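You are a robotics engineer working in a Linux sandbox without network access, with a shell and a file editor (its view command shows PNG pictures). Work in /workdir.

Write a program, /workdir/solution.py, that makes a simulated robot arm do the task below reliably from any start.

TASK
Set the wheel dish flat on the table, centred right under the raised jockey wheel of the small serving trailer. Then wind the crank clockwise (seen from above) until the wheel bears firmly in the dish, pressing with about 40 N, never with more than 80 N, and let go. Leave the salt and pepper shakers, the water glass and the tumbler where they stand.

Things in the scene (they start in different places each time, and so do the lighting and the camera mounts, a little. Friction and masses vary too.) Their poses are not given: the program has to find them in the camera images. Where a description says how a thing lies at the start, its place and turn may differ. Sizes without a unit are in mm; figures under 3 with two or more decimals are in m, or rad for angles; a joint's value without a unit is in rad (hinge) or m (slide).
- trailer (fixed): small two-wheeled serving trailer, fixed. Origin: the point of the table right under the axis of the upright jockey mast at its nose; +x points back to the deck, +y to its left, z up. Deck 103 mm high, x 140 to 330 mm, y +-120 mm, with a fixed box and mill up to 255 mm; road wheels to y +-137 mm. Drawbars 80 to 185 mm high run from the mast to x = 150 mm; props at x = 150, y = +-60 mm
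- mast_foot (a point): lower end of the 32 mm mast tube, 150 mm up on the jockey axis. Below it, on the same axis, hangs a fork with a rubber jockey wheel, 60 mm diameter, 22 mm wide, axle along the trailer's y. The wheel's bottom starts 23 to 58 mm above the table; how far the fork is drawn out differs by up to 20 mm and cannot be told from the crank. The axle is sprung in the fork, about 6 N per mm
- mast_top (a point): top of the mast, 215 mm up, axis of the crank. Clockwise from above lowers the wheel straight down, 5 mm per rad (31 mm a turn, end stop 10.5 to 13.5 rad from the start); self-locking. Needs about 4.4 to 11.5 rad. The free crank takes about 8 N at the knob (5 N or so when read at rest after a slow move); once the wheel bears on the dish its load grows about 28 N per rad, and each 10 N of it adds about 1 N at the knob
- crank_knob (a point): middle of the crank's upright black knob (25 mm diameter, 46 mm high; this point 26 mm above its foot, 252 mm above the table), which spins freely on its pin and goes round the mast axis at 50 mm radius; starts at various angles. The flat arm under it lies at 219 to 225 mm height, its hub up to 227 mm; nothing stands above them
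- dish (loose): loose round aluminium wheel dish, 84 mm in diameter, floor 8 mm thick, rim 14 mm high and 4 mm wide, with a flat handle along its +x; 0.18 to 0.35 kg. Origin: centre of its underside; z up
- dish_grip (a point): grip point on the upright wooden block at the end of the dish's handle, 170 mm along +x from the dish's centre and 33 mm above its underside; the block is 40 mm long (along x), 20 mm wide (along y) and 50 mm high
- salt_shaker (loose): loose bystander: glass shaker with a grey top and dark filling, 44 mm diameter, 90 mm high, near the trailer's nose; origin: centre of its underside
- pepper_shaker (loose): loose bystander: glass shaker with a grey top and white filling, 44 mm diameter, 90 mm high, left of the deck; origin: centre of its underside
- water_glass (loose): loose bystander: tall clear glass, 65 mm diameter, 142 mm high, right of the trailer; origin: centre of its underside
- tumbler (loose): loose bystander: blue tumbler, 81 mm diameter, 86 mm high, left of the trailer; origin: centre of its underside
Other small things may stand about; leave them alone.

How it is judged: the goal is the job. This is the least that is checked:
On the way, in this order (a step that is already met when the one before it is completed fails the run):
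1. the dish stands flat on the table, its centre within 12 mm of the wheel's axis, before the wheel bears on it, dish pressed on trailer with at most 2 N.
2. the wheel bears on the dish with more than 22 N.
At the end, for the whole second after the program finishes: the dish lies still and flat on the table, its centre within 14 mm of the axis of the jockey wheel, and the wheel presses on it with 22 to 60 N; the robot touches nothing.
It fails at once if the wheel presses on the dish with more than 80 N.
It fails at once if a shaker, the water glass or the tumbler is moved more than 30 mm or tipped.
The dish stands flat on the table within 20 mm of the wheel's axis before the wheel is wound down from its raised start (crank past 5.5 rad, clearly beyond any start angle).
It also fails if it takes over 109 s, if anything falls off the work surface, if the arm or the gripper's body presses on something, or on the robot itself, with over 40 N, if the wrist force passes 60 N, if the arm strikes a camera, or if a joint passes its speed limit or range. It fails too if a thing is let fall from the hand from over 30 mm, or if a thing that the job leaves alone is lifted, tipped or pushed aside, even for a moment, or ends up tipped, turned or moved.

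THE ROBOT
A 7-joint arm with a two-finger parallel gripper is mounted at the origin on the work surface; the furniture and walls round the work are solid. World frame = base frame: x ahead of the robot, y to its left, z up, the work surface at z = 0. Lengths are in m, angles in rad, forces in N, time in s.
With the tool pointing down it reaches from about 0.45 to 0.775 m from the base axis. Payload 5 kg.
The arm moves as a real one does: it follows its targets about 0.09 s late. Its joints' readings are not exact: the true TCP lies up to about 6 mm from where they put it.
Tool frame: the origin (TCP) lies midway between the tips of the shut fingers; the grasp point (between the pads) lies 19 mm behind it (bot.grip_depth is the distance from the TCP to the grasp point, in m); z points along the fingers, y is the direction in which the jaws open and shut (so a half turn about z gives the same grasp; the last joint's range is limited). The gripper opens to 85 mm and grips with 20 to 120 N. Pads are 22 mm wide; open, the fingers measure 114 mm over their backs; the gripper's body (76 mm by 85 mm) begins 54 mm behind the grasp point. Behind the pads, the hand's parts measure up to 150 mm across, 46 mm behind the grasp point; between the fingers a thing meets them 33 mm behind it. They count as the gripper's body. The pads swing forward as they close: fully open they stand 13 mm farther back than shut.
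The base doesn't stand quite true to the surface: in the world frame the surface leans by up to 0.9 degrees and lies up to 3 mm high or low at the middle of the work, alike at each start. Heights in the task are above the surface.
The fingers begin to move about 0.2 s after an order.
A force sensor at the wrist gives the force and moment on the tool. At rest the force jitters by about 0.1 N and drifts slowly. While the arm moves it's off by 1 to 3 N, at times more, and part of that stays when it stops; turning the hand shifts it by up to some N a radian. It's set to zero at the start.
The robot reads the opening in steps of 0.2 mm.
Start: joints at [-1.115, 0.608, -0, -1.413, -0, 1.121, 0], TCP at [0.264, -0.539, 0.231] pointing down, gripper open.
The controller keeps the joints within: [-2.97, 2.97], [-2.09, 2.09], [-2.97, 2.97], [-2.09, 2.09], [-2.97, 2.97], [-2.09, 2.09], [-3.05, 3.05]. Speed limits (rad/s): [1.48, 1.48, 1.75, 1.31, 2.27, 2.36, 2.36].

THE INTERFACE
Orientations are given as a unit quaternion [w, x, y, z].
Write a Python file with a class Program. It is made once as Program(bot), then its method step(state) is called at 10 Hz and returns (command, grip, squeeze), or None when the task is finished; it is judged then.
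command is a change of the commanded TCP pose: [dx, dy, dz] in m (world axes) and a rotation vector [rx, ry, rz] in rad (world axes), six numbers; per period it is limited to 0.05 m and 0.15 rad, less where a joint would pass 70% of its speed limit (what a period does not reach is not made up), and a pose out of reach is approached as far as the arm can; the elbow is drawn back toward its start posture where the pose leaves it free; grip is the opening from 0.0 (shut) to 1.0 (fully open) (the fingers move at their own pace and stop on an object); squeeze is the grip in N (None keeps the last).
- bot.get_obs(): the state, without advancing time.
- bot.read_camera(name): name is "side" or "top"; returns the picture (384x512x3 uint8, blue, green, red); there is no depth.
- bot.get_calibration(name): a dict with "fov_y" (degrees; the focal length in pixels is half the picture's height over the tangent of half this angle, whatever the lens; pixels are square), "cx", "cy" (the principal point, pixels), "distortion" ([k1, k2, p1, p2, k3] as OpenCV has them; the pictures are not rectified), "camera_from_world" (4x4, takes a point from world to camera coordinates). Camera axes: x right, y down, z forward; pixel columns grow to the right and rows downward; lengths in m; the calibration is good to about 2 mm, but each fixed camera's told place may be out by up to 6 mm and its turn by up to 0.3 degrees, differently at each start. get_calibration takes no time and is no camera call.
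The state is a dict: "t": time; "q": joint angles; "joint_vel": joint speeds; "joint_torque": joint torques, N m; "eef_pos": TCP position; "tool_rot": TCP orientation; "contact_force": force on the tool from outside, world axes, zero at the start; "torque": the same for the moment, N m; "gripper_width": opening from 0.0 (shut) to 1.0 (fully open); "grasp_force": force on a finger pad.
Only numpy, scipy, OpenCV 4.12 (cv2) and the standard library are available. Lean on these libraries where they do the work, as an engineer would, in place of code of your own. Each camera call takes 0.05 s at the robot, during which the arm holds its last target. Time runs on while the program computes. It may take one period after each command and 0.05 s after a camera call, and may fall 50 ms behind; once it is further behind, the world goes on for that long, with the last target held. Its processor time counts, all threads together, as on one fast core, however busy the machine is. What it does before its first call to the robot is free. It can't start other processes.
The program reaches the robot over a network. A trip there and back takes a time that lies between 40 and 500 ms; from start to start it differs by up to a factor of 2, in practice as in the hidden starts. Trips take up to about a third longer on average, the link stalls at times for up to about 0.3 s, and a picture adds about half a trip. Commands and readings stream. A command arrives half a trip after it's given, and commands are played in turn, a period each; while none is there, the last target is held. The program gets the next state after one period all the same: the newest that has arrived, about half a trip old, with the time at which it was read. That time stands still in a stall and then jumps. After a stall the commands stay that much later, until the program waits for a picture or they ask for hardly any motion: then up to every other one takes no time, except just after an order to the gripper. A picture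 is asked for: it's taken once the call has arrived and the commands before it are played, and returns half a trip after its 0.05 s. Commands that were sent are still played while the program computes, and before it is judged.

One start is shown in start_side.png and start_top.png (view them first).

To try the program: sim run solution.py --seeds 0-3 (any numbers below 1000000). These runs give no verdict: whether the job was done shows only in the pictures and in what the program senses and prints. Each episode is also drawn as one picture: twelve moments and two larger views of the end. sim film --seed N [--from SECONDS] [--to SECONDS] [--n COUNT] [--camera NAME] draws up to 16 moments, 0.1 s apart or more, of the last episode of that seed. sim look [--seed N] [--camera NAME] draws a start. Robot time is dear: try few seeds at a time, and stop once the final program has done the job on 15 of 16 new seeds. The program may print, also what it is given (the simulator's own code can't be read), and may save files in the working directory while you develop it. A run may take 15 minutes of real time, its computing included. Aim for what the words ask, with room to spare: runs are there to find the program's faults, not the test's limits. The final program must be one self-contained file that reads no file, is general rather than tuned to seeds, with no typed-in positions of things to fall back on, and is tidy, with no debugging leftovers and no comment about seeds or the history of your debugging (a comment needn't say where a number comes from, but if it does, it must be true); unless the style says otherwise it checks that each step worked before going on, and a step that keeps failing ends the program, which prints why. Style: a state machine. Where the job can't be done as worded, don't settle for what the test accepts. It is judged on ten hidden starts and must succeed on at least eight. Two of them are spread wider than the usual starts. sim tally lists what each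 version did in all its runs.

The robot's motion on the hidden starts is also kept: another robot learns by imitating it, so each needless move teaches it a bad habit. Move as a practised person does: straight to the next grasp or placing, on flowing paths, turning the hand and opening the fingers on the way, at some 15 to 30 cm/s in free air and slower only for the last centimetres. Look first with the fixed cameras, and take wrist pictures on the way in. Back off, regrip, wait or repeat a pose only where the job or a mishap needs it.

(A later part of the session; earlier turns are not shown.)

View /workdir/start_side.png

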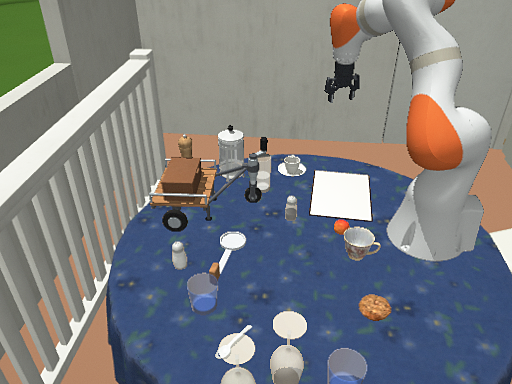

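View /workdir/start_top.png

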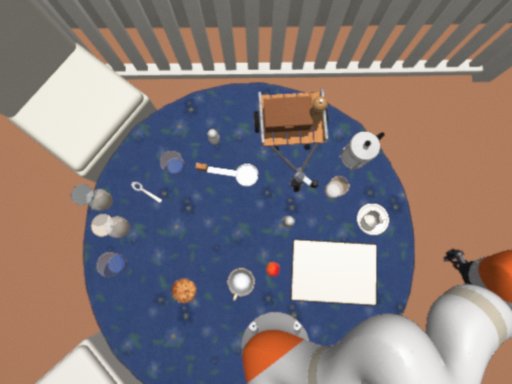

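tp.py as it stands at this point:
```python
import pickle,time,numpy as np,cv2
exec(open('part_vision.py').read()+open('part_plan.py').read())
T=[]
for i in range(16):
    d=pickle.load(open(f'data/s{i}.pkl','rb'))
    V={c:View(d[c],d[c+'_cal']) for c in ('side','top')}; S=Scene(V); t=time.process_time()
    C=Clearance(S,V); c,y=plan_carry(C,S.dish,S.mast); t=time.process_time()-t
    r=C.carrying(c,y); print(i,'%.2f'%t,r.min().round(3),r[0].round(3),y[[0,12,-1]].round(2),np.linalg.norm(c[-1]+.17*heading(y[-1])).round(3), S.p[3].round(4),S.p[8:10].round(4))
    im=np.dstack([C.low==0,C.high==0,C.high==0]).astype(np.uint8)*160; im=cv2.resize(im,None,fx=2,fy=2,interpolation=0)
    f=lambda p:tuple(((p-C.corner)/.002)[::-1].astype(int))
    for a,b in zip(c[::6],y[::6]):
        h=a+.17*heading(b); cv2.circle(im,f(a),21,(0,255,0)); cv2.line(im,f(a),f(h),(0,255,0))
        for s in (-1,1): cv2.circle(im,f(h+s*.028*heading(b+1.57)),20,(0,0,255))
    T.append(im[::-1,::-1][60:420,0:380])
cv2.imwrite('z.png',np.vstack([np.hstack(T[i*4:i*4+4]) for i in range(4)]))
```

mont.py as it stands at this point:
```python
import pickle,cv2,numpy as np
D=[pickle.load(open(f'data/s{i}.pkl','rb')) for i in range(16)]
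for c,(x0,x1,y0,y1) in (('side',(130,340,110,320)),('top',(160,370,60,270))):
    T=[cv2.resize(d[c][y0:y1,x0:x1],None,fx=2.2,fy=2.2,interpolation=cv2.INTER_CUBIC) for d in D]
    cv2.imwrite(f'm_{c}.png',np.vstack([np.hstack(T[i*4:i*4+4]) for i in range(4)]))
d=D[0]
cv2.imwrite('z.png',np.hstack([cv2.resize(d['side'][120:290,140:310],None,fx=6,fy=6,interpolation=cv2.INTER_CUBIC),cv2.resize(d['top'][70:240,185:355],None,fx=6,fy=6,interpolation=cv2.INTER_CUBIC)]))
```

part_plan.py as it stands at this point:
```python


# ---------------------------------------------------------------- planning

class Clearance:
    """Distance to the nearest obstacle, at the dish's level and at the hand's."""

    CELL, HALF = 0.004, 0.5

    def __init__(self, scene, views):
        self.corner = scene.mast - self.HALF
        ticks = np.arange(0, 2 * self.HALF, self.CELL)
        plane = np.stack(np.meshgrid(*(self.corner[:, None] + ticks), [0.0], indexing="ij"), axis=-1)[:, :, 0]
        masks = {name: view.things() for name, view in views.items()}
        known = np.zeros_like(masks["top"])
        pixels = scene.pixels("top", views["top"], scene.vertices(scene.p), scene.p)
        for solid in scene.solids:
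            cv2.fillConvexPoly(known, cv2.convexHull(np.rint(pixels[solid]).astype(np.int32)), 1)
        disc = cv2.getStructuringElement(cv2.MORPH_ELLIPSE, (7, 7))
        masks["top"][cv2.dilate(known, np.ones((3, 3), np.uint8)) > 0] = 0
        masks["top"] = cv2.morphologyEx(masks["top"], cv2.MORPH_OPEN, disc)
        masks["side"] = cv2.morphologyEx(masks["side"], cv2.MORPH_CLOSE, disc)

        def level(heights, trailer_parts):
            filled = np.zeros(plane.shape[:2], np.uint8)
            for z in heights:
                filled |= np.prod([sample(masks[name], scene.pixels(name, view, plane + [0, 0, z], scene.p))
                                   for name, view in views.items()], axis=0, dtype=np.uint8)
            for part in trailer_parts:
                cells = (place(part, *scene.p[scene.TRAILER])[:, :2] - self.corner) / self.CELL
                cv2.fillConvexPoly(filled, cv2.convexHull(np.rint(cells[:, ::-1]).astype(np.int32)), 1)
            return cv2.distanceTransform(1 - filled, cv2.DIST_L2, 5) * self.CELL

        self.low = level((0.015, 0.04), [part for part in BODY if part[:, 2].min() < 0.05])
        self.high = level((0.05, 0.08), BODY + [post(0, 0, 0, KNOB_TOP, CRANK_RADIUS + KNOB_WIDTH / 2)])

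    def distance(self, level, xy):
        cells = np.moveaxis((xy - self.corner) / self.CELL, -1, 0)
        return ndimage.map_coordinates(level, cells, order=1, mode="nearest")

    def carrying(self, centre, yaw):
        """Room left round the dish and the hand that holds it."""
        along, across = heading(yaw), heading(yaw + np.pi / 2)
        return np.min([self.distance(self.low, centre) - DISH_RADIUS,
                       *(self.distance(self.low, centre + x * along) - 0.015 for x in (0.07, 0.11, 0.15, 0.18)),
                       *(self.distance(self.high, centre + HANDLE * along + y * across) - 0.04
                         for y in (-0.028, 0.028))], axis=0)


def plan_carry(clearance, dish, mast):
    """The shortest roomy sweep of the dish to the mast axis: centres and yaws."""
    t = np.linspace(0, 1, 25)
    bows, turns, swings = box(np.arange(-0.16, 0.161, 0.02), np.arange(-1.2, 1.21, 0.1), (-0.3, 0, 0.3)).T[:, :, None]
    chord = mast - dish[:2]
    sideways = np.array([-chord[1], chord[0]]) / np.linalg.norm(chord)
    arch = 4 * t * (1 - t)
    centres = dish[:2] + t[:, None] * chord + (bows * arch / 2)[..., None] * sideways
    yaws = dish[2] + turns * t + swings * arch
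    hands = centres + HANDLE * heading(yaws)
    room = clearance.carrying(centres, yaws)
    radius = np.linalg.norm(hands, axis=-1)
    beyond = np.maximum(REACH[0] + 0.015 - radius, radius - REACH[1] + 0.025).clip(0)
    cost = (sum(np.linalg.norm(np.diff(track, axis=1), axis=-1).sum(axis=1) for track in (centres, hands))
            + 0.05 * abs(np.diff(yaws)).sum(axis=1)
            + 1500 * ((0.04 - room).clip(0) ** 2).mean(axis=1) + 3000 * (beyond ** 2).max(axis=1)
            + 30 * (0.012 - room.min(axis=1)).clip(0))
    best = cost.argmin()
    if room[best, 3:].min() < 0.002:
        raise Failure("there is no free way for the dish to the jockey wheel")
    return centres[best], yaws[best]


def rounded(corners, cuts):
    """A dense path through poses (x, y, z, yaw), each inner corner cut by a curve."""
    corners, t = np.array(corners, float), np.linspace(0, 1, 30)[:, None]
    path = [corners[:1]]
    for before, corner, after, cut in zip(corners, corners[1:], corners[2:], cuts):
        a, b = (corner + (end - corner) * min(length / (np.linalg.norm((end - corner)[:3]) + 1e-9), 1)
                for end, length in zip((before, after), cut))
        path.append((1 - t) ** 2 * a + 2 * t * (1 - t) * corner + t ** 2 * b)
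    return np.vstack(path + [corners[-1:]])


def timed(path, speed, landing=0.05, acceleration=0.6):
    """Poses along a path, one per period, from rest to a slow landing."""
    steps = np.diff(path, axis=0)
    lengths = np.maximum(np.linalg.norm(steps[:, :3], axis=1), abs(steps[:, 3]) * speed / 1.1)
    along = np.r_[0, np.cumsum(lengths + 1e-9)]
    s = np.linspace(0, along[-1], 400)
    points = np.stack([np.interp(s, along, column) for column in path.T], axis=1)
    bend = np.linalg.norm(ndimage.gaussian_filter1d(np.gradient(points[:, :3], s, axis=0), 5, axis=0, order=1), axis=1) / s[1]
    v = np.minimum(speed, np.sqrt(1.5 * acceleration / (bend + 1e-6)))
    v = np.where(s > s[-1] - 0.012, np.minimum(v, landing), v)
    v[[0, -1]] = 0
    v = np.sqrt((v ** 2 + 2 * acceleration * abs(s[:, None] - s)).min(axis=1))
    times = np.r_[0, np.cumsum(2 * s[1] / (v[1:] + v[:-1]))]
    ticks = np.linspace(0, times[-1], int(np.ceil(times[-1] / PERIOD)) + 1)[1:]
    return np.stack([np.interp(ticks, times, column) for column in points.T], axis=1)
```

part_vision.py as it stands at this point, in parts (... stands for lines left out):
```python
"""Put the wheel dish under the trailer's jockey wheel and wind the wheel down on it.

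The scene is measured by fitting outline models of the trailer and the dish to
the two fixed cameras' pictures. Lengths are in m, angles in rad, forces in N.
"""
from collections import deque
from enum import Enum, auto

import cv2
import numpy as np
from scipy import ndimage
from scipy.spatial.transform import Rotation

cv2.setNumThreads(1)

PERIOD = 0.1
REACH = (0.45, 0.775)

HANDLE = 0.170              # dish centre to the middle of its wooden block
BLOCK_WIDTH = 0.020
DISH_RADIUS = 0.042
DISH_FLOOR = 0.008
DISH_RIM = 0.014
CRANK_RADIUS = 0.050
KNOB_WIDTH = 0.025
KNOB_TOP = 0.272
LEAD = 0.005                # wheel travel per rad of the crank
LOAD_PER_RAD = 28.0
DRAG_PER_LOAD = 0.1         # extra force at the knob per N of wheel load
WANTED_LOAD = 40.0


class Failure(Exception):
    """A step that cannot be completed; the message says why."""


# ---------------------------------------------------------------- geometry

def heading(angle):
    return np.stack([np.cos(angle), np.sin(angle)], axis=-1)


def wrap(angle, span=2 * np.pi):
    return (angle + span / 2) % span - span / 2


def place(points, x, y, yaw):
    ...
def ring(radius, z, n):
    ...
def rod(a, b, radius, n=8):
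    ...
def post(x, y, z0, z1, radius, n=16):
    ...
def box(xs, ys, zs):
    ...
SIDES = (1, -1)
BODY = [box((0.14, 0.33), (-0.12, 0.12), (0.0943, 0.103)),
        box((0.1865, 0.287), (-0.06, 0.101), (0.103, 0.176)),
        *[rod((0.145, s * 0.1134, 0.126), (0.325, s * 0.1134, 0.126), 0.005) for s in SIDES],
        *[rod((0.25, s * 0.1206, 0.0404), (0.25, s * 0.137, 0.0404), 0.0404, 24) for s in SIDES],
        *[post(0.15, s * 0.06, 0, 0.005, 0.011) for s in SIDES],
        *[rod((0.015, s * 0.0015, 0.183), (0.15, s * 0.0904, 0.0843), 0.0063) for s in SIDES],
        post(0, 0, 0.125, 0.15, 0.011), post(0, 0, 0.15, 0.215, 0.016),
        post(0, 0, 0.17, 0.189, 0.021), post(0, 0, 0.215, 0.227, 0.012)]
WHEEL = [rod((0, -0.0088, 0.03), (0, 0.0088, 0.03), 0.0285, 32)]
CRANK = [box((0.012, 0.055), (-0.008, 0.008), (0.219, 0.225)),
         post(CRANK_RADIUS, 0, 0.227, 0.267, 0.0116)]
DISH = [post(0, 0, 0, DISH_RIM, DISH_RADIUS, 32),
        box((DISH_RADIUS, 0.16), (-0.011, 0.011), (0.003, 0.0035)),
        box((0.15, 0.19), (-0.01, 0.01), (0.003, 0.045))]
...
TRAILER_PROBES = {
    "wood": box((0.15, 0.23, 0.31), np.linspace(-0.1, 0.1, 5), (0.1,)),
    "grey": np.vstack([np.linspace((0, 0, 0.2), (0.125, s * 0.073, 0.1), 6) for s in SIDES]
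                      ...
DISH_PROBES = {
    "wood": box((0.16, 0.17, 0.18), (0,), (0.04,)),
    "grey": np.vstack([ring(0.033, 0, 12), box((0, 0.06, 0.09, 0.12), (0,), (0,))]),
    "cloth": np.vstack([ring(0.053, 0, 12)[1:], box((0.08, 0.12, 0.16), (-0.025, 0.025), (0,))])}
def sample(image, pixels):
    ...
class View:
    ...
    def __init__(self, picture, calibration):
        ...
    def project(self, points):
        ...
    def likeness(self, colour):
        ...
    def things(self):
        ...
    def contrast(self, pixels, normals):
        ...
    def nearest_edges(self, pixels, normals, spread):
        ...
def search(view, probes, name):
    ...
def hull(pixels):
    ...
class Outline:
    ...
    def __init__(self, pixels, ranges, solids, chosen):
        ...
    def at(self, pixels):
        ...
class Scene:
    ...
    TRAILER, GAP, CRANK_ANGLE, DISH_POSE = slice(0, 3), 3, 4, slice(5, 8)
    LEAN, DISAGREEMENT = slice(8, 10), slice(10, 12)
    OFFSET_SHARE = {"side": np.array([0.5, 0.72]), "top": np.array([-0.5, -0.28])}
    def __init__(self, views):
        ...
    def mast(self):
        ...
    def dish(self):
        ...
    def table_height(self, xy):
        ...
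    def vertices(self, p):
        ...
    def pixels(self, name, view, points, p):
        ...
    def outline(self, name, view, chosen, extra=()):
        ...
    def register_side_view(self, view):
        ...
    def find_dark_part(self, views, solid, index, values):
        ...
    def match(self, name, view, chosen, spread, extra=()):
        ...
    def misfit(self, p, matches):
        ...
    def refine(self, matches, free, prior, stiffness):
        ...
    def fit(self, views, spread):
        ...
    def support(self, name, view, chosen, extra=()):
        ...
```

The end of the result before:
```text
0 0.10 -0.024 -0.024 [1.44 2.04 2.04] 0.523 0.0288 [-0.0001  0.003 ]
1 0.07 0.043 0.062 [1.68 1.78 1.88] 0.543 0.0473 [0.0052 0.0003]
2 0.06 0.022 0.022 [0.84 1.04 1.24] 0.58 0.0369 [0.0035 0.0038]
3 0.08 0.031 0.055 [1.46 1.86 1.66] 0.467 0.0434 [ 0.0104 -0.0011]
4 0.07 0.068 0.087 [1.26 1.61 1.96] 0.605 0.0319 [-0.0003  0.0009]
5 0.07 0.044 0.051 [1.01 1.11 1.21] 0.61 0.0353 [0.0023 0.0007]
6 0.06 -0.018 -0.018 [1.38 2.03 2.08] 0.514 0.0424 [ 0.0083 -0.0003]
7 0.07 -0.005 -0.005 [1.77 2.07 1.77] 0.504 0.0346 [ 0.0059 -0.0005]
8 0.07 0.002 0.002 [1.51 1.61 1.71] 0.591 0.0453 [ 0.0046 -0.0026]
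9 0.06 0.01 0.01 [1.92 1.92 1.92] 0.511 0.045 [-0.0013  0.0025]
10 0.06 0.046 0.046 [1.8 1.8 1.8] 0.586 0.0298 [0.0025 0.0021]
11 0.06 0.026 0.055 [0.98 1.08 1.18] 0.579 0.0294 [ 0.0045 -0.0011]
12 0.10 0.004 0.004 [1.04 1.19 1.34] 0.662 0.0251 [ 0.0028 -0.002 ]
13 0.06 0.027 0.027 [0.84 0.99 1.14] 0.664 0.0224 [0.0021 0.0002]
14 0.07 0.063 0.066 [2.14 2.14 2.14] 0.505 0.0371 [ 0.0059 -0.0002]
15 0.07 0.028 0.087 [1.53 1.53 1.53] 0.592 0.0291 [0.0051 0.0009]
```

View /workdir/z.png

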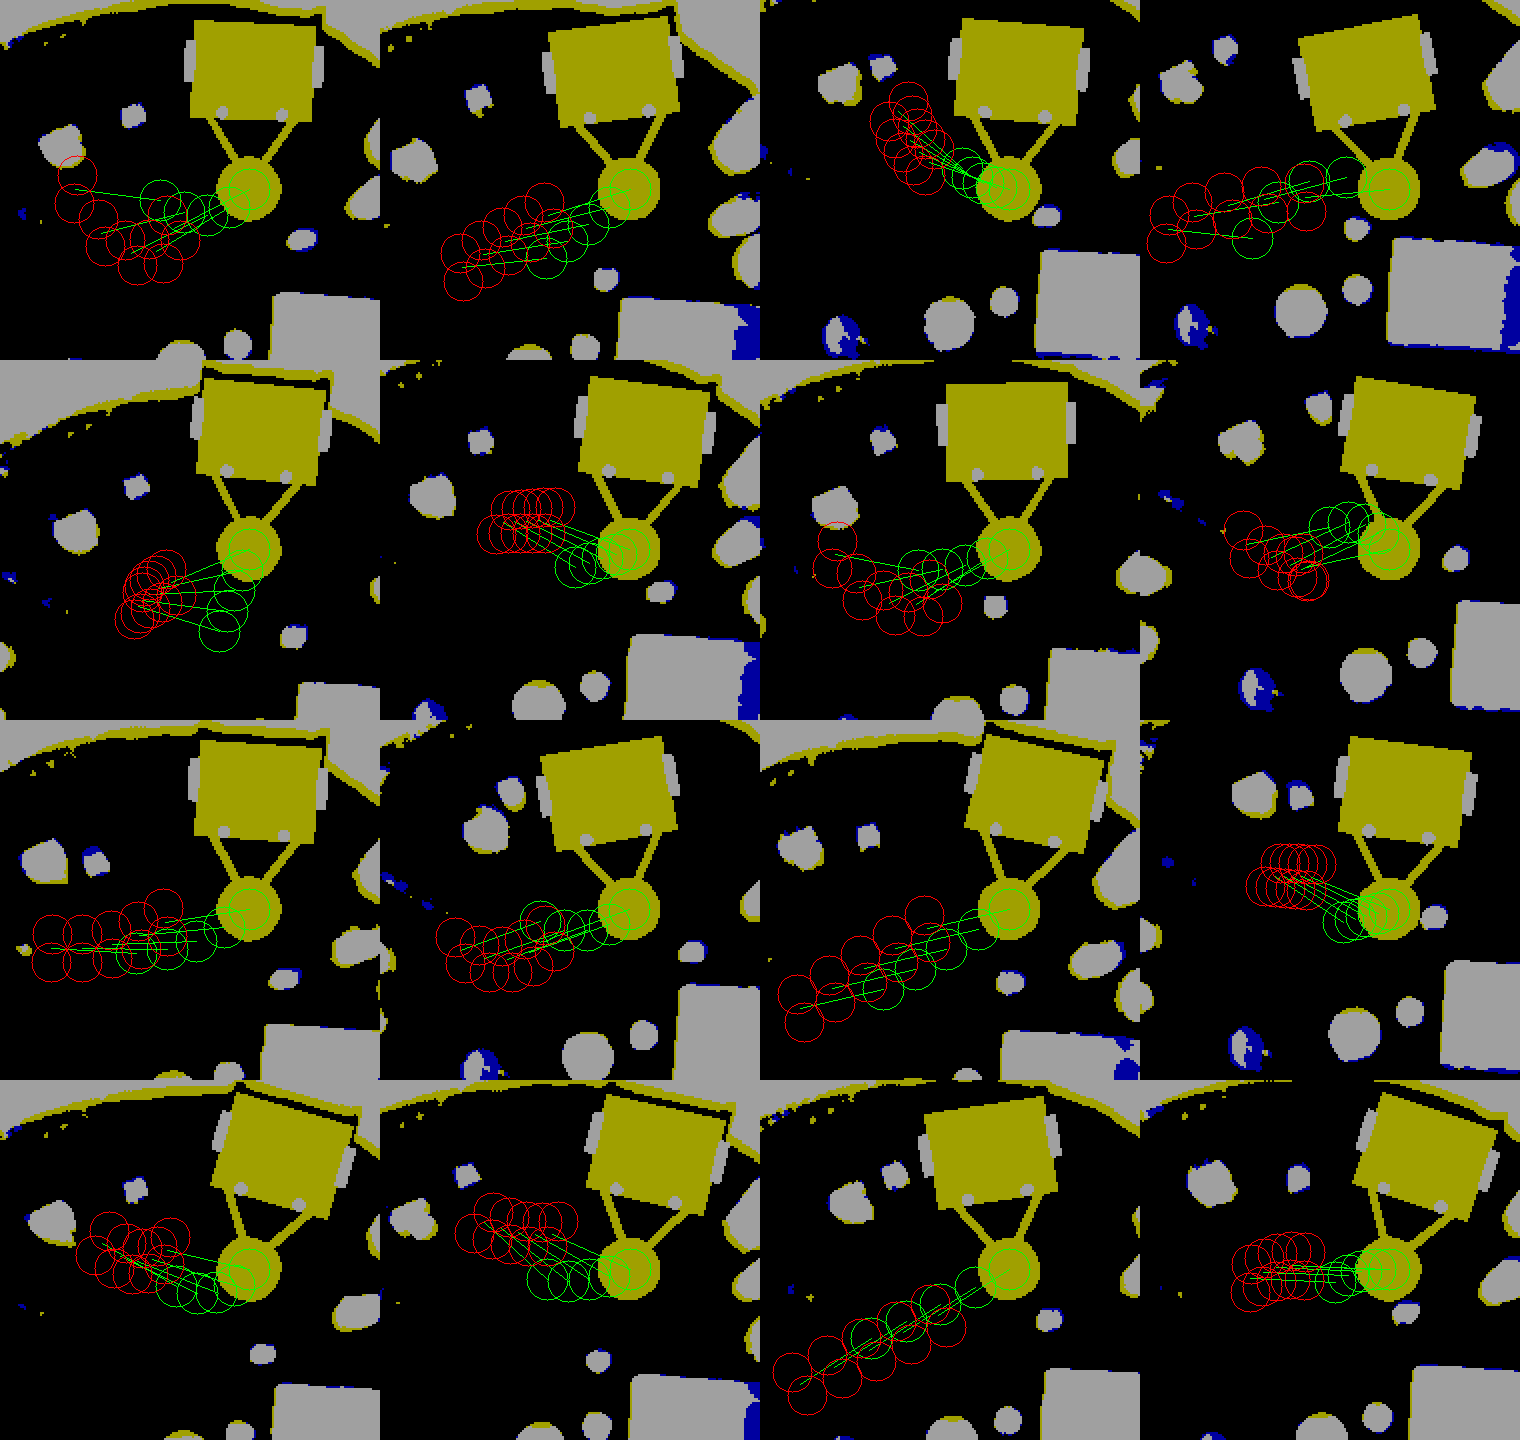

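```bash
cd /workdir; cat > t3.py <<'E'
import pickle,time,numpy as np,cv2
exec(open('part_vision.py').read()+open('part_plan.py').read())
T=[];U=[]
for i in (0,6,12,2):
    d=pickle.load(open(f'data/s{i}.pkl','rb'))
    V={c:View(d[c],d[c+'_cal']) for c in ('side','top')}; S=Scene(V)
    X,Y=np.meshgrid(np.arange(.29,.05,-.0005),np.arange(.12,-.12,-.0005)-.04,indexing='ij')
    col=[]
    for c in V:
        im=sample(d[c],S.pixels(c,V[c],place(np.dstack([X,Y,0*X+.086]),*S.dish),S.p))
        for k in range(0,480,40): im[k,::4]=255; im[::4,k]=255
        cv2.circle(im,(160,240),4,(0,0,255),-1); col.append(im)
    Z,X=np.meshgrid(np.arange(.09,-.03,-.00025),np.arange(.23,.11,-.00025),indexing='ij')
    im=sample(d['side'],S.pixels('side',V['side'],place(np.dstack([X,0*X+.01,Z]),*S.dish),S.p))
    for k in range(0,480,40): im[k,::4]=255; im[::4,k]=255
    T.append(np.vstack(col+[im]))
cv2.imwrite('z.png',np.hstack(T))
E
python3 t3.py
```

View /workdir/z.png

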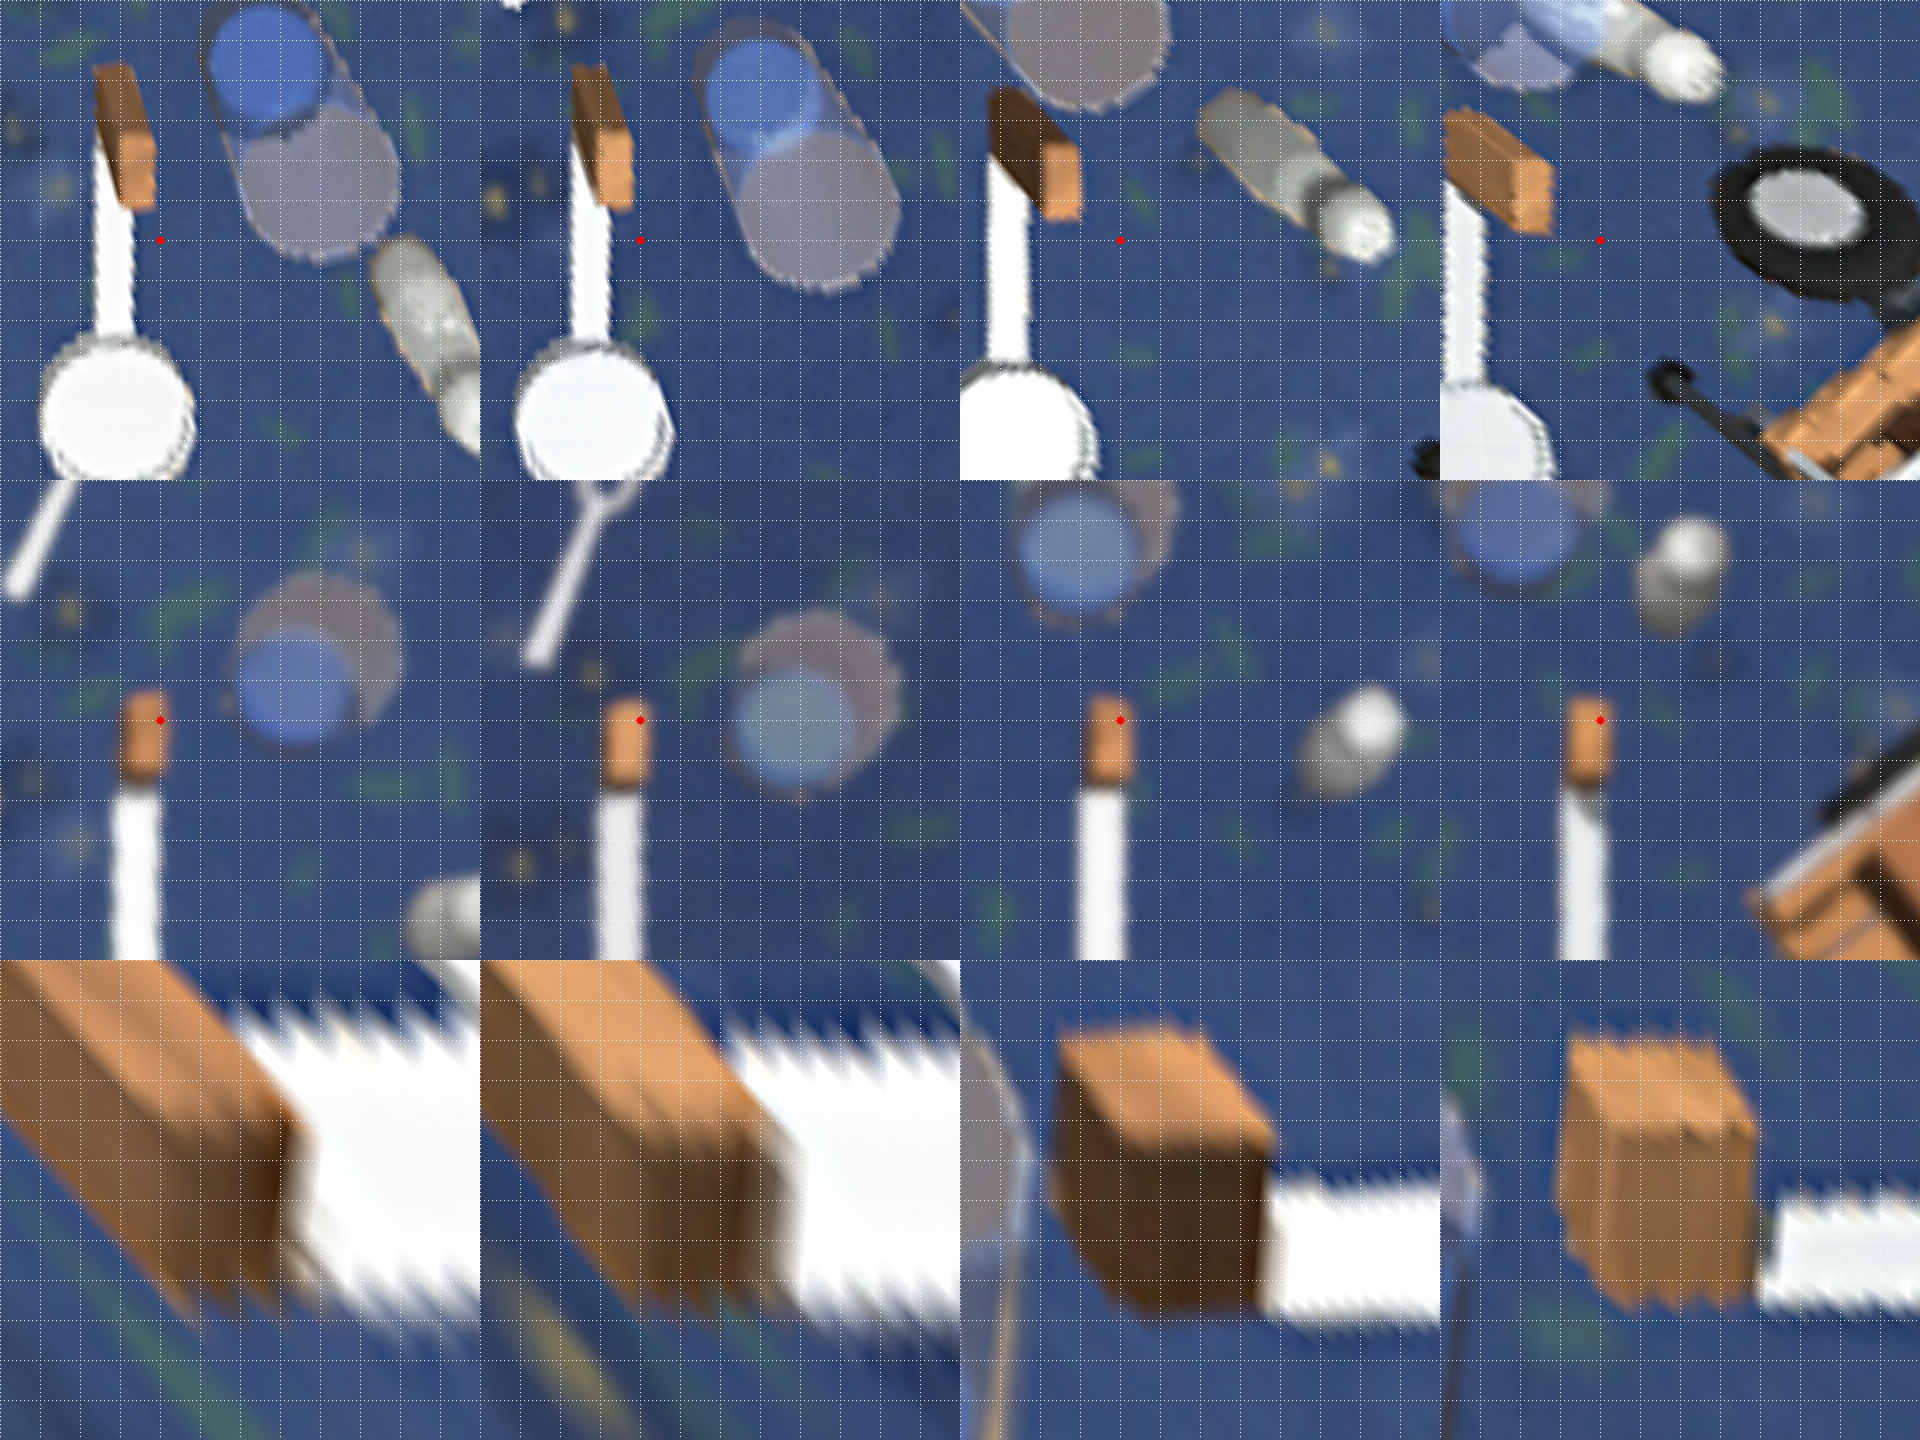

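```bash
cd /workdir; python3 - <<'E'
s=open('part_plan.py').read()
a=s.index('        def level(heights'); b=s.index('def rounded(')
s=s[:a]+'''        filled = {z: np.prod([sample(masks[name], scene.pixels(name, view, plane + [0, 0, z], scene.p))
                              for name, view in views.items()], axis=0, dtype=np.uint8)
                  for z in (0.015, 0.04, 0.08, 0.12)}
        standing = cv2.dilate(filled[0.015] & filled[0.04], disc, iterations=2)

        def distances(cells, trailer_parts):
            for part in trailer_parts:
                corners = (place(part, *scene.p[scene.TRAILER])[:, :2] - self.corner) / self.CELL
                cv2.fillConvexPoly(cells, cv2.convexHull(np.rint(corners[:, ::-1]).astype(np.int32)), 1)
            return cv2.distanceTransform(1 - cells, cv2.DIST_L2, 5) * self.CELL

        self.low = distances(filled[0.015] | (filled[0.04] & standing),
                             [part for part in BODY if part[:, 2].min() < 0.05])
        self.middle = distances((filled[0.04] | filled[0.08]) & standing, [])
        self.high = distances(filled[0.12] & standing, BODY + [post(0, 0, 0, KNOB_TOP, CRANK_RADIUS + KNOB_WIDTH / 2)])

    def distance(self, level, xy):
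        cells = np.moveaxis((xy - self.corner) / self.CELL, -1, 0)
        return ndimage.map_coordinates(level, cells, order=1, mode="nearest")

    def round_hand(self, xy, yaw, opening):
        """Room left round the fingers and the knuckles of a hand down at the block."""
        jaws = heading(yaw + np.pi / 2)
        return np.min([*(self.distance(self.middle, xy + s * (opening / 2 + 0.02) * jaws) - 0.018 for s in (-1, 0, 1)),
                       *(self.distance(self.high, xy + s * 0.03 * jaws) - 0.043 for s in SIDES)], axis=0)

    def round_dish(self, centre, yaw):
        return np.min([self.distance(self.low, centre) - DISH_RADIUS,
                       *(self.distance(self.low, centre + x * heading(yaw)) - 0.012
                         for x in (0.07, 0.11, 0.15, 0.18))], axis=0)


def choose_grip(clearance, dish):
    """The usual grip across the block, unless the lengthwise one is needed for room."""
    block = dish[:2] + HANDLE * heading(dish[2])
    rooms = [clearance.round_hand(block, dish[2] + grip.turn, grip.width + GRIP_PLAY) for grip in GRIPS]
    if max(rooms) < -0.005:
        raise Failure("there is no room for the fingers at the dish's handle")
    return GRIPS[int(np.argmax(np.minimum(rooms, 0.022)))]


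def plan_carry(clearance, dish, mast, grip):
    """The shortest roomy sweep of the dish to the mast axis: centres and yaws."""
    t = np.linspace(0, 1, 25)
    bows, turns, swings = box(np.arange(-0.16, 0.161, 0.02), np.arange(-1.2, 1.21, 0.1), (-0.3, 0, 0.3)).T[:, :, None]
    chord = mast - dish[:2]
    sideways = np.array([-chord[1], chord[0]]) / np.linalg.norm(chord)
    arch = 4 * t * (1 - t)
    centres = dish[:2] + t[:, None] * chord + (bows * arch / 2)[..., None] * sideways
    yaws = dish[2] + turns * t + swings * arch
    hands = centres + HANDLE * heading(yaws)
    room = np.minimum(clearance.round_dish(centres, yaws),
                      clearance.round_hand(hands, yaws + grip.turn, grip.width + GRIP_PLAY * t))
    radius = np.linalg.norm(hands, axis=-1)
    beyond = np.maximum(REACH[0] + 0.015 - radius, radius - REACH[1] + 0.025).clip(0)
    cost = (sum(np.linalg.norm(np.diff(track, axis=1), axis=-1).sum(axis=1) for track in (centres, hands))
            + 0.05 * abs(np.diff(yaws)).sum(axis=1)
            + 1000 * ((0.04 - room).clip(0) ** 2).mean(axis=1) + 3000 * (beyond ** 2).max(axis=1)
            + 30 * (0.015 - room.min(axis=1)).clip(0))
    best = cost.argmin()
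    if room[best, 3:].min() < 0.002:
        raise Failure("there is no free way for the dish to the jockey wheel")
    return centres[best], yaws[best]


'''+s[b:]
open('part_plan.py','w').write(s)
s=open('part_vision.py').read()
s=s.replace("from collections import deque","from collections import deque, namedtuple").replace("BLOCK_WIDTH = 0.020\n","")
s=s.replace('''WANTED_LOAD = 40.0
''','''WANTED_LOAD = 40.0

FULL_OPENING = 0.085
GRIP_PLAY = 0.030           # how much wider than a thing the fingers come down on it
BLOCK_TCP_HEIGHT = 0.024
KNOB_TCP_HEIGHT = 0.243
TRAVEL_HEIGHT = 0.325

Grip = namedtuple("Grip", "turn width")     # hand yaw from the handle's; block size between the pads
GRIPS = (Grip(0.0, 0.020), Grip(-np.pi / 2, 0.040))
''')
open('part_vision.py','w').write(s)
E
cat > exp1.py <<'E'

import pickle
class Program:
    def __init__(s,bot):
        s.bot=bot; s.log=[]; s.pics=[]; s.g=s.run(); s.open=1.; s.sq=40; s.tag='start'; s.info={}
    def pic(s,n):
        s.pics.append((s.tag,n,s.bot.read_camera(n),s.cmd.copy())); return View(s.pics[-1][2],s.bot.get_calibration(n))
    def step(s,st):
        s.st=st
        if not s.log:
            R=Rotation.from_quat(st['tool_rot'],scalar_first=True).as_matrix(); s.cmd=np.r_[st['eef_pos'],np.arctan2(R[1,0],R[0,0])]
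        p=next(s.g,None)
        if p is None or np.linalg.norm(st['contact_force'])>50:
            pickle.dump(dict(log=s.log,pics=s.pics,info=s.info,cal={n:s.bot.get_calibration(n) for n in('side','top')}),open('data/e%d.pkl'%(s.info['p'][0]*1e5),'wb')); print('e%d'%(s.info['p'][0]*1e5),s.tag); return None
        d=p-s.cmd; s.cmd=np.array(p); s.log.append((s.tag,st,s.cmd,s.open))
        return [*d[:3],0,0,d[3]],s.open,s.sq
    def hold(s,n):
        for _ in range(n): yield s.cmd
    def run(s):
        V={n:s.pic(n) for n in ('side','top')}; S=Scene(V); C=Clearance(S,V); g=choose_grip(C,S.dish); s.info['p']=S.p.copy()
        print(S.p.round(4),g)
        b=S.dish[:2]+HANDLE*heading(S.dish[2]); yaw=S.dish[2]+g.turn; z=BLOCK_TCP_HEIGHT+S.table_height(b)
        mid=.53*heading(np.arctan2(s.cmd[1],s.cmd[0])/2)
        s.open=(g.width+GRIP_PLAY)/.085; s.tag='reach'
        yield from timed(rounded([s.cmd,[*mid,TRAVEL_HEIGHT,s.cmd[3]*.6+yaw*.4],[*b,TRAVEL_HEIGHT,yaw],[*b,z,yaw]],[(.25,.25),(.17,.19)]),.3)
        s.open=0; s.sq=90; s.tag='grip'; yield from s.hold(14)
        s.pic('side'); s.pic('top')
        c,y=plan_carry(C,S.dish,S.mast,g); h=c+HANDLE*heading(y); lift=np.clip((S.p[3]-.014)/2,.003,.008)
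        P=np.c_[h,BLOCK_TCP_HEIGHT+S.table_height(h),y+g.turn]; P=np.vstack([P[0],P+[0,0,lift,0],P[-1]]); s.tag='carry'
        yield from timed(P[:-1],.15); yield from s.hold(3); s.tag='hover'; s.pic('side'); yield from timed(P[-2:],.03); s.tag='set'; yield from s.hold(3); s.pic('side'); s.pic('top')
        s.open=(g.width+GRIP_PLAY)/.085; s.tag='open'; yield from s.hold(6)
        th=S.p[4]; k=S.mast+.05*heading(th); ky=wrap(th+np.pi/2,np.pi); s.tag='toknob'; q=s.cmd.copy(); s.open=.055/.085 if g.width<.03 else s.open
        yield from timed(rounded([q,[*q[:2],.15,q[3]],[*q[:2],TRAVEL_HEIGHT,(q[3]+ky)/2],[*k,TRAVEL_HEIGHT,ky],[*k,KNOB_TCP_HEIGHT,ky]],[(.01,.01),(.08,.06),(.05,.04)]),.3)
        s.pic('side'); s.pic('top'); yield from s.hold(2)
        F0=s.st['contact_force'].copy(); s.info['F0']=F0; s.tag='knob'; s.open=0; s.sq=20
        yield from s.hold(8)
        for i in range(22):
            F=s.st['contact_force']-F0; r=heading(th); yield s.cmd+np.r_[r*np.clip((F[:2]@r)*2e-5,-.0007,.0007),0,0]
        s.sq=35; c=s.cmd[:2]-.05*heading(th); tot=(S.p[3]-.008)/LEAD+40/28; a=0; s.tag='wind'; s.info['c']=c.copy(); s.info['tot']=tot; n=0
        while a<tot:
            n+=1; a=min(a+min(.1,.02+.004*n),tot); F=s.st['contact_force']-F0; r=s.st['eef_pos'][:2]-c; r/=np.linalg.norm(r); c=c+r*np.clip((F[:2]@r)*2e-5,-.0005,.0005)
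            yield np.r_[c+.05*heading(th-a),s.cmd[2]+np.clip(F[2]*5e-6,-2e-4,2e-4),s.cmd[3]]
        s.tag='rest'; yield from s.hold(12); s.open=.65; s.tag='rel'; yield from s.hold(8)
        yield from timed(np.array([s.cmd,s.cmd+[0,0,.06,0]]),.2); s.pic('side'); yield from s.hold(2)
E
cat part_vision.py part_plan.py exp1.py > dev.py; sim run dev.py --seeds 0-1
```

```text
seed 0: stopped at 0.69 s: the program stopped with an error, or used up its computing time (0.69 s)
  peaks (forces smoothed over 0.04 s; joint_speed as a share of its limit): {'wrist_N': 0.02, 'joint_speed': 0.0}
  printed:
    Traceback (most recent call last):
      File "/workdir/dev.py", line 477, in step
        p=next(s.g,None)
      File "/workdir/dev.py", line 485, in run
        V={n:s.pic(n) for n in ('side','top')}; S=Scene(V); C=Clearance(S,V); g=choose_grip(C,S.dish); s.info['p']=S.p.copy()
                                                                                ~~~~~~~~~~~^^^^^^^^^^
      File "/workdir/dev.py", line 410, in choose_grip
        rooms = [clearance.round_hand(block, dish[2] + grip.turn, grip.width + GRIP_PLAY) for grip in GRIPS]
                 ~~~~~~~~~~~~~~~~~~~~^^^^^^^^^^^^^^^^^^^^^^^^^^^^^^^^^^^^^^^^^^^^^^^^^^^^
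      File "/workdir/dev.py", line 398, in round_hand
        return np.min([*(self.distance(self.middle, xy + s * (opening / 2 + 0.02) * jaws) - 0.018 for s in (-1, 0, 1)),
                      ^^^^^^^^^^^^^^^^^^^^^^^^^^^^^^^^^^^^^^^^^^^^^^^^^^^^^^^^^^^^^^^^^^^^^^^^^^^^^^^^^^^^^^^^^^^^^^^^^
      File "/workdir/dev.py", line 398, in <genexpr>
        return np.min([*(self.distance(self.middle, xy + s * (opening / 2 + 0.02) * jaws) - 0.018 for s in (-1, 0, 1)),
                         ~~~~~~~~~~~~~^^^^^^^^^^^^^^^^^^^^^^^^^^^^^^^^^^^^^^^^^^^^^^^^^^^
      File "/workdir/dev.py", line 393, in distance
        return ndimage.map_coordinates(level, cells, order=1, mode="nearest")
               ~~~~~~~~~~~~~~~~~~~~~~~^^^^^^^^^^^^^^^^^^^^^^^^^^^^^^^^^^^^^^^
    RuntimeError: input and output rank must be > 0
seed 1: stopped at 0.44 s: the program stopped with an error, or used up its computing time (0.44 s)
  peaks (forces smoothed over 0.04 s; joint_speed as a share of its limit): {'wrist_N': 0.02, 'joint_speed': 0.0}
  printed:
    Traceback (most recent call last):
      File "/workdir/dev.py", line 477, in step
        p=next(s.g,None)
      File "/workdir/dev.py", line 485, in run
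        V={n:s.pic(n) for n in ('side','top')}; S=Scene(V); C=Clearance(S,V); g=choose_grip(C,S.dish); s.info['p']=S.p.copy()
                                                                                ~~~~~~~~~~~^^^^^^^^^^
      File "/workdir/dev.py", line 410, in choose_grip
        rooms = [clearance.round_hand(block, dish[2] + grip.turn, grip.width + GRIP_PLAY) for grip in GRIPS]
                 ~~~~~~~~~~~~~~~~~~~~^^^^^^^^^^^^^^^^^^^^^^^^^^^^^^^^^^^^^^^^^^^^^^^^^^^^
      File "/workdir/dev.py", line 398, in round_hand
        return np.min([*(self.distance(self.middle, xy + s * (opening / 2 + 0.02) * jaws) - 0.018 for s in (-1, 0, 1)),
                      ^^^^^^^^^^^^^^^^^^^^^^^^^^^^^^^^^^^^^^^^^^^^^^^^^^^^^^^^^^^^^^^^^^^^^^^^^^^^^^^^^^^^^^^^^^^^^^^^^
      File "/workdir/dev.py", line 398, in <genexpr>
        return np.min([*(self.distance(self.middle, xy + s * (opening / 2 + 0.02) * jaws) - 0.018 for s in (-1, 0, 1)),
                         ~~~~~~~~~~~~~^^^^^^^^^^^^^^^^^^^^^^^^^^^^^^^^^^^^^^^^^^^^^^^^^^^
      File "/workdir/dev.py", line 393, in distance
        return ndimage.map_coordinates(level, cells, order=1, mode="nearest")
               ~~~~~~~~~~~~~~~~~~~~~~~^^^^^^^^^^^^^^^^^^^^^^^^^^^^^^^^^^^^^^^
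    RuntimeError: input and output rank must be > 0
2 run
```

```bash
cd /workdir; python3 - <<'E'
s=open('part_plan.py').read()
s=s.replace('''        cells = np.moveaxis((xy - self.corner) / self.CELL, -1, 0)
        return ndimage.map_coordinates(level, cells, order=1, mode="nearest")''','''        cells = ((xy - self.corner) / self.CELL).reshape(-1, 2).T
        return ndimage.map_coordinates(level, cells, order=1, mode="nearest").reshape(xy.shape[:-1])''')
s=s.replace("grip.width + GRIP_PLAY * t)","grip.width + GRIP_PLAY * t[:, None])")
open('part_plan.py','w').write(s)
E
cat > tp.py <<'E'
import pickle,time,numpy as np,cv2
exec(open('part_vision.py').read()+open('part_plan.py').read())
for i in range(16):
    d=pickle.load(open(f'data/s{i}.pkl','rb'))
    V={c:View(d[c],d[c+'_cal']) for c in ('side','top')}; S=Scene(V); t=time.process_time()
    C=Clearance(S,V); g=choose_grip(C,S.dish); c,y=plan_carry(C,S.dish,S.mast,g); t=time.process_time()-t
    b=S.dish[:2]+.17*heading(S.dish[2])
    print(i,'%.2f'%t,[C.round_hand(b,S.dish[2]+k.turn,k.width+.03).round(3) for k in GRIPS],g.width,C.round_dish(c,y).min().round(3),y[[0,12,-1]].round(2),np.linalg.norm(c[-1]+.17*heading(y[-1])).round(3))
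print(timed(rounded([[.26,-.54,.23,-1.1],[.45,-.28,.325,0],[*b,.325,1.5],[*b,.024,1.5]],[(.25,.25),(.17,.19)]),.3).round(3)[::2])
E
OMP_NUM_THREADS=1 python3 tp.py && cat part_vision.py part_plan.py exp1.py > dev.py && sim run dev.py --seeds 0-1
```

```text
Traceback (most recent call last):
  File "/workdir/tp.py", line 6, in <module>
    C=Clearance(S,V); g=choose_grip(C,S.dish); c,y=plan_carry(C,S.dish,S.mast,g); t=time.process_time()-t
                        ~~~~~~~~~~~^^^^^^^^^^
  File "<string>", line 412, in choose_grip
Failure: there is no room for the fingers at the dish's handle
```

```bash
cd /workdir; cat > t4.py <<'E'
import pickle,time,numpy as np,cv2
exec(open('part_vision.py').read()+open('part_plan.py').read())
T=[]
for i in range(16):
    d=pickle.load(open(f'data/s{i}.pkl','rb'))
    V={c:View(d[c],d[c+'_cal']) for c in ('side','top')}; S=Scene(V)
    C=Clearance(S,V); b=S.dish[:2]+.17*heading(S.dish[2])
    print(i,[C.round_hand(b,S.dish[2]+k.turn,k.width+.03).round(3) for k in GRIPS],C.distance(C.middle,b).round(3),C.distance(C.high,b).round(3))
    im=np.dstack([C.low==0,C.middle==0,C.high==0]).astype(np.uint8)*200; im=cv2.resize(im,None,fx=2,fy=2,interpolation=0)
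    cv2.circle(im,tuple(((b-C.corner)/.002)[::-1].astype(int)),3,(255,255,255),-1)
    T.append(im[::-1,::-1][60:420,0:380])
cv2.imwrite('z.png',np.vstack([np.hstack(T[i*4:i*4+4]) for i in range(2)]))
E
OMP_NUM_THREADS=1 python3 t4.py
```

View /workdir/z.png

```text
0 [np.float32(-0.015), np.float32(-0.008)] 0.043 0.05
1 [np.float32(0.123), np.float32(0.14)] 0.183 0.196
2 [np.float32(-0.005), np.float32(-0.02)] 0.065 0.048
3 [np.float32(0.102), np.float32(0.135)] 0.164 0.25
4 [np.float32(0.106), np.float32(0.082)] 0.144 0.165
5 [np.float32(0.044), np.float32(0.031)] 0.101 0.1
6 [np.float32(-0.021), np.float32(0.001)] 0.05 0.048
7 [np.float32(0.091), np.float32(0.081)] 0.142 0.155
8 [np.float32(0.048), np.float32(0.075)] 0.129 0.12
9 [np.float32(0.078), np.float32(0.054)] 0.132 0.126
10 [np.float32(0.122), np.float32(0.162)] 0.183 0.244
11 [np.float32(0.05), np.float32(0.048)] 0.115 0.112
12 [np.float32(0.018), np.float32(-0.011)] 0.054 0.066
13 [np.float32(0.004), np.float32(-0.013)] 0.076 0.056
14 [np.float32(0.071), np.float32(0.116)] 0.134 0.198
15 [np.float32(0.075), np.float32(0.097)] 0.157 0.148
```

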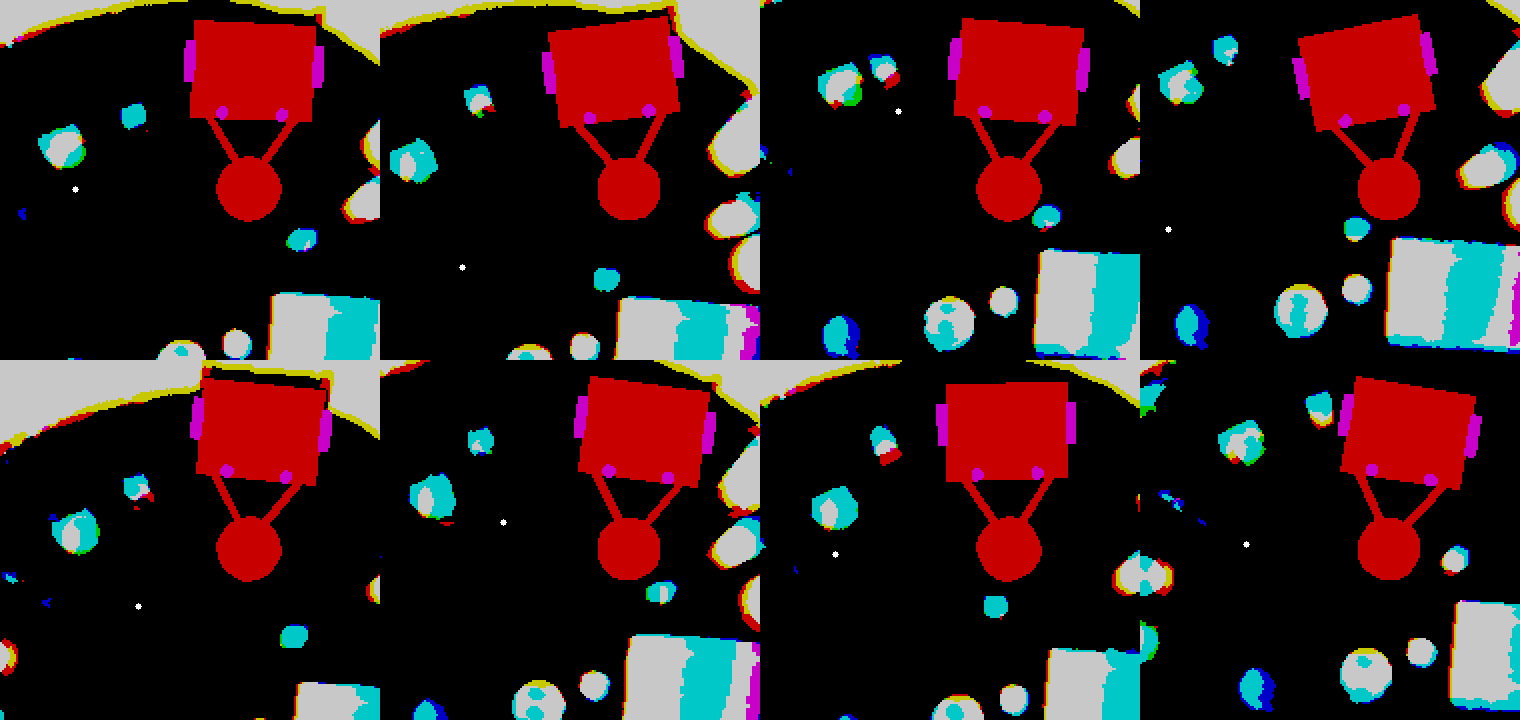

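```bash
cd /workdir; python3 - <<'E'
s=open('part_plan.py').read()
s=s.replace("(0.015, 0.04, 0.08, 0.12)","(0.015, 0.04, 0.08)").replace("distances(filled[0.12] & standing, BODY","distances(np.zeros_like(standing), BODY")
open('part_plan.py','w').write(s)
E
OMP_NUM_THREADS=1 python3 tp.py && cat part_vision.py part_plan.py exp1.py > dev.py && sim run dev.py --seeds 0-1
```

```text
0 0.09 [np.float32(-0.015), np.float32(0.022)] 0.04 0.033 [1.44 1.54 1.64] 0.59
1 0.07 [np.float32(0.123), np.float32(0.159)] 0.02 0.043 [1.68 1.78 1.88] 0.543
2 0.08 [np.float32(0.039), np.float32(0.006)] 0.02 0.029 [0.84 1.04 1.24] 0.58
3 0.09 [np.float32(0.102), np.float32(0.135)] 0.02 0.031 [1.46 1.86 1.66] 0.467
4 0.07 [np.float32(0.106), np.float32(0.082)] 0.02 0.078 [1.26 1.61 1.96] 0.605
5 0.06 [np.float32(0.076), np.float32(0.031)] 0.02 0.044 [1.01 1.11 1.21] 0.61
6 0.08 [np.float32(-0.013), np.float32(0.032)] 0.04 0.032 [1.38 1.53 1.68] 0.581
7 0.09 [np.float32(0.098), np.float32(0.086)] 0.02 0.069 [1.77 1.72 1.67] 0.52
8 0.08 [np.float32(0.066), np.float32(0.111)] 0.02 0.09 [1.51 1.56 1.61] 0.608
9 0.07 [np.float32(0.085), np.float32(0.06)] 0.02 0.084 [1.92 1.92 1.92] 0.511
10 0.07 [np.float32(0.122), np.float32(0.162)] 0.02 0.056 [1.8 1.8 1.8] 0.586
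11 0.07 [np.float32(0.065), np.float32(0.066)] 0.02 0.026 [0.98 1.08 1.18] 0.579
12 0.07 [np.float32(0.028), np.float32(-0.011)] 0.02 0.04 [1.04 1.19 1.34] 0.662
13 0.10 [np.float32(0.044), np.float32(0.011)] 0.02 0.055 [0.84 0.99 1.14] 0.664
14 0.09 [np.float32(0.071), np.float32(0.116)] 0.02 0.063 [2.14 2.14 2.14] 0.505
15 0.08 [np.float32(0.099), np.float32(0.125)] 0.02 0.028 [1.53 1.53 1.53] 0.592
[[ 2.620e-01 -5.380e-01  2.310e-01 -1.090e+00]
 [ 2.750e-01 -5.200e-01  2.370e-01 -1.013e+00]
 [ 3.020e-01 -4.830e-01  2.510e-01 -8.600e-01]
 [ 3.340e-01 -4.370e-01  2.670e-01 -6.650e-01]
 [ 3.650e-01 -3.880e-01  2.810e-01 -4.720e-01]
 [ 3.930e-01 -3.370e-01  2.940e-01 -2.820e-01]
 [ 4.180e-01 -2.840e-01  3.040e-01 -9.400e-02]
 [ 4.400e-01 -2.300e-01  3.130e-01  9.000e-02]
 [ 4.600e-01 -1.740e-01  3.190e-01  2.690e-01]
 [ 4.760e-01 -1.170e-01  3.230e-01  4.430e-01]
 [ 4.890e-01 -5.900e-02  3.250e-01  6.110e-01]
 [ 5.000e-01 -1.000e-03  3.250e-01  7.740e-01]
 [ 5.100e-01  5.700e-02  3.250e-01  9.360e-01]
 [ 5.210e-01  1.160e-01  3.240e-01  1.098e+00]
 [ 5.310e-01  1.720e-01  3.110e-01  1.256e+00]
 [ 5.400e-01  2.200e-01  2.760e-01  1.386e+00]
 [ 5.450e-01  2.480e-01  2.250e-01  1.465e+00]
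 [ 5.470e-01  2.590e-01  1.670e-01  1.496e+00]
 [ 5.470e-01  2.610e-01  1.080e-01  1.500e+00]
 [ 5.470e-01  2.610e-01  6.000e-02  1.500e+00]
 [ 5.470e-01  2.610e-01  3.600e-02  1.500e+00]
 [ 5.470e-01  2.610e-01  2.600e-02  1.500e+00]]
seed 0: ran (30.17 s, 0.37 s of it while the program computed)
  peaks (forces smoothed over 0.04 s; joint_speed as a share of its limit): {'wrist_N': 47.36, 'joint_speed': 0.39}
  printed:
    [ 5.8150e-01 -1.5600e-02  6.2427e+00  2.8800e-02  3.5640e+00  5.6090e-01
      1.6400e-01  1.4400e+00 -1.0000e-04  3.0000e-03 -8.2000e-03  1.0000e-02] Grip(turn=-1.5707963267948966, width=0.04)
    e58153 rel
seed 1: ran (33.45 s, 0.26 s of it while the program computed)
  peaks (forces smoothed over 0.04 s; joint_speed as a share of its limit): {'wrist_N': 48.92, 'joint_speed': 0.43}
  printed:
    [ 5.8800e-01 -8.1400e-02  1.3030e-01  4.7300e-02  3.7397e+00  4.5130e-01
      8.4900e-02  1.6764e+00  5.2000e-03  3.0000e-04  2.8000e-03 -1.3900e-02] Grip(turn=0.0, width=0.02)
    e58796 rel
seed 0 drawn, picture: /workdir/pics/film_24_0.png
seed 1 drawn, picture: /workdir/pics/film_24_1.png
2 run
```

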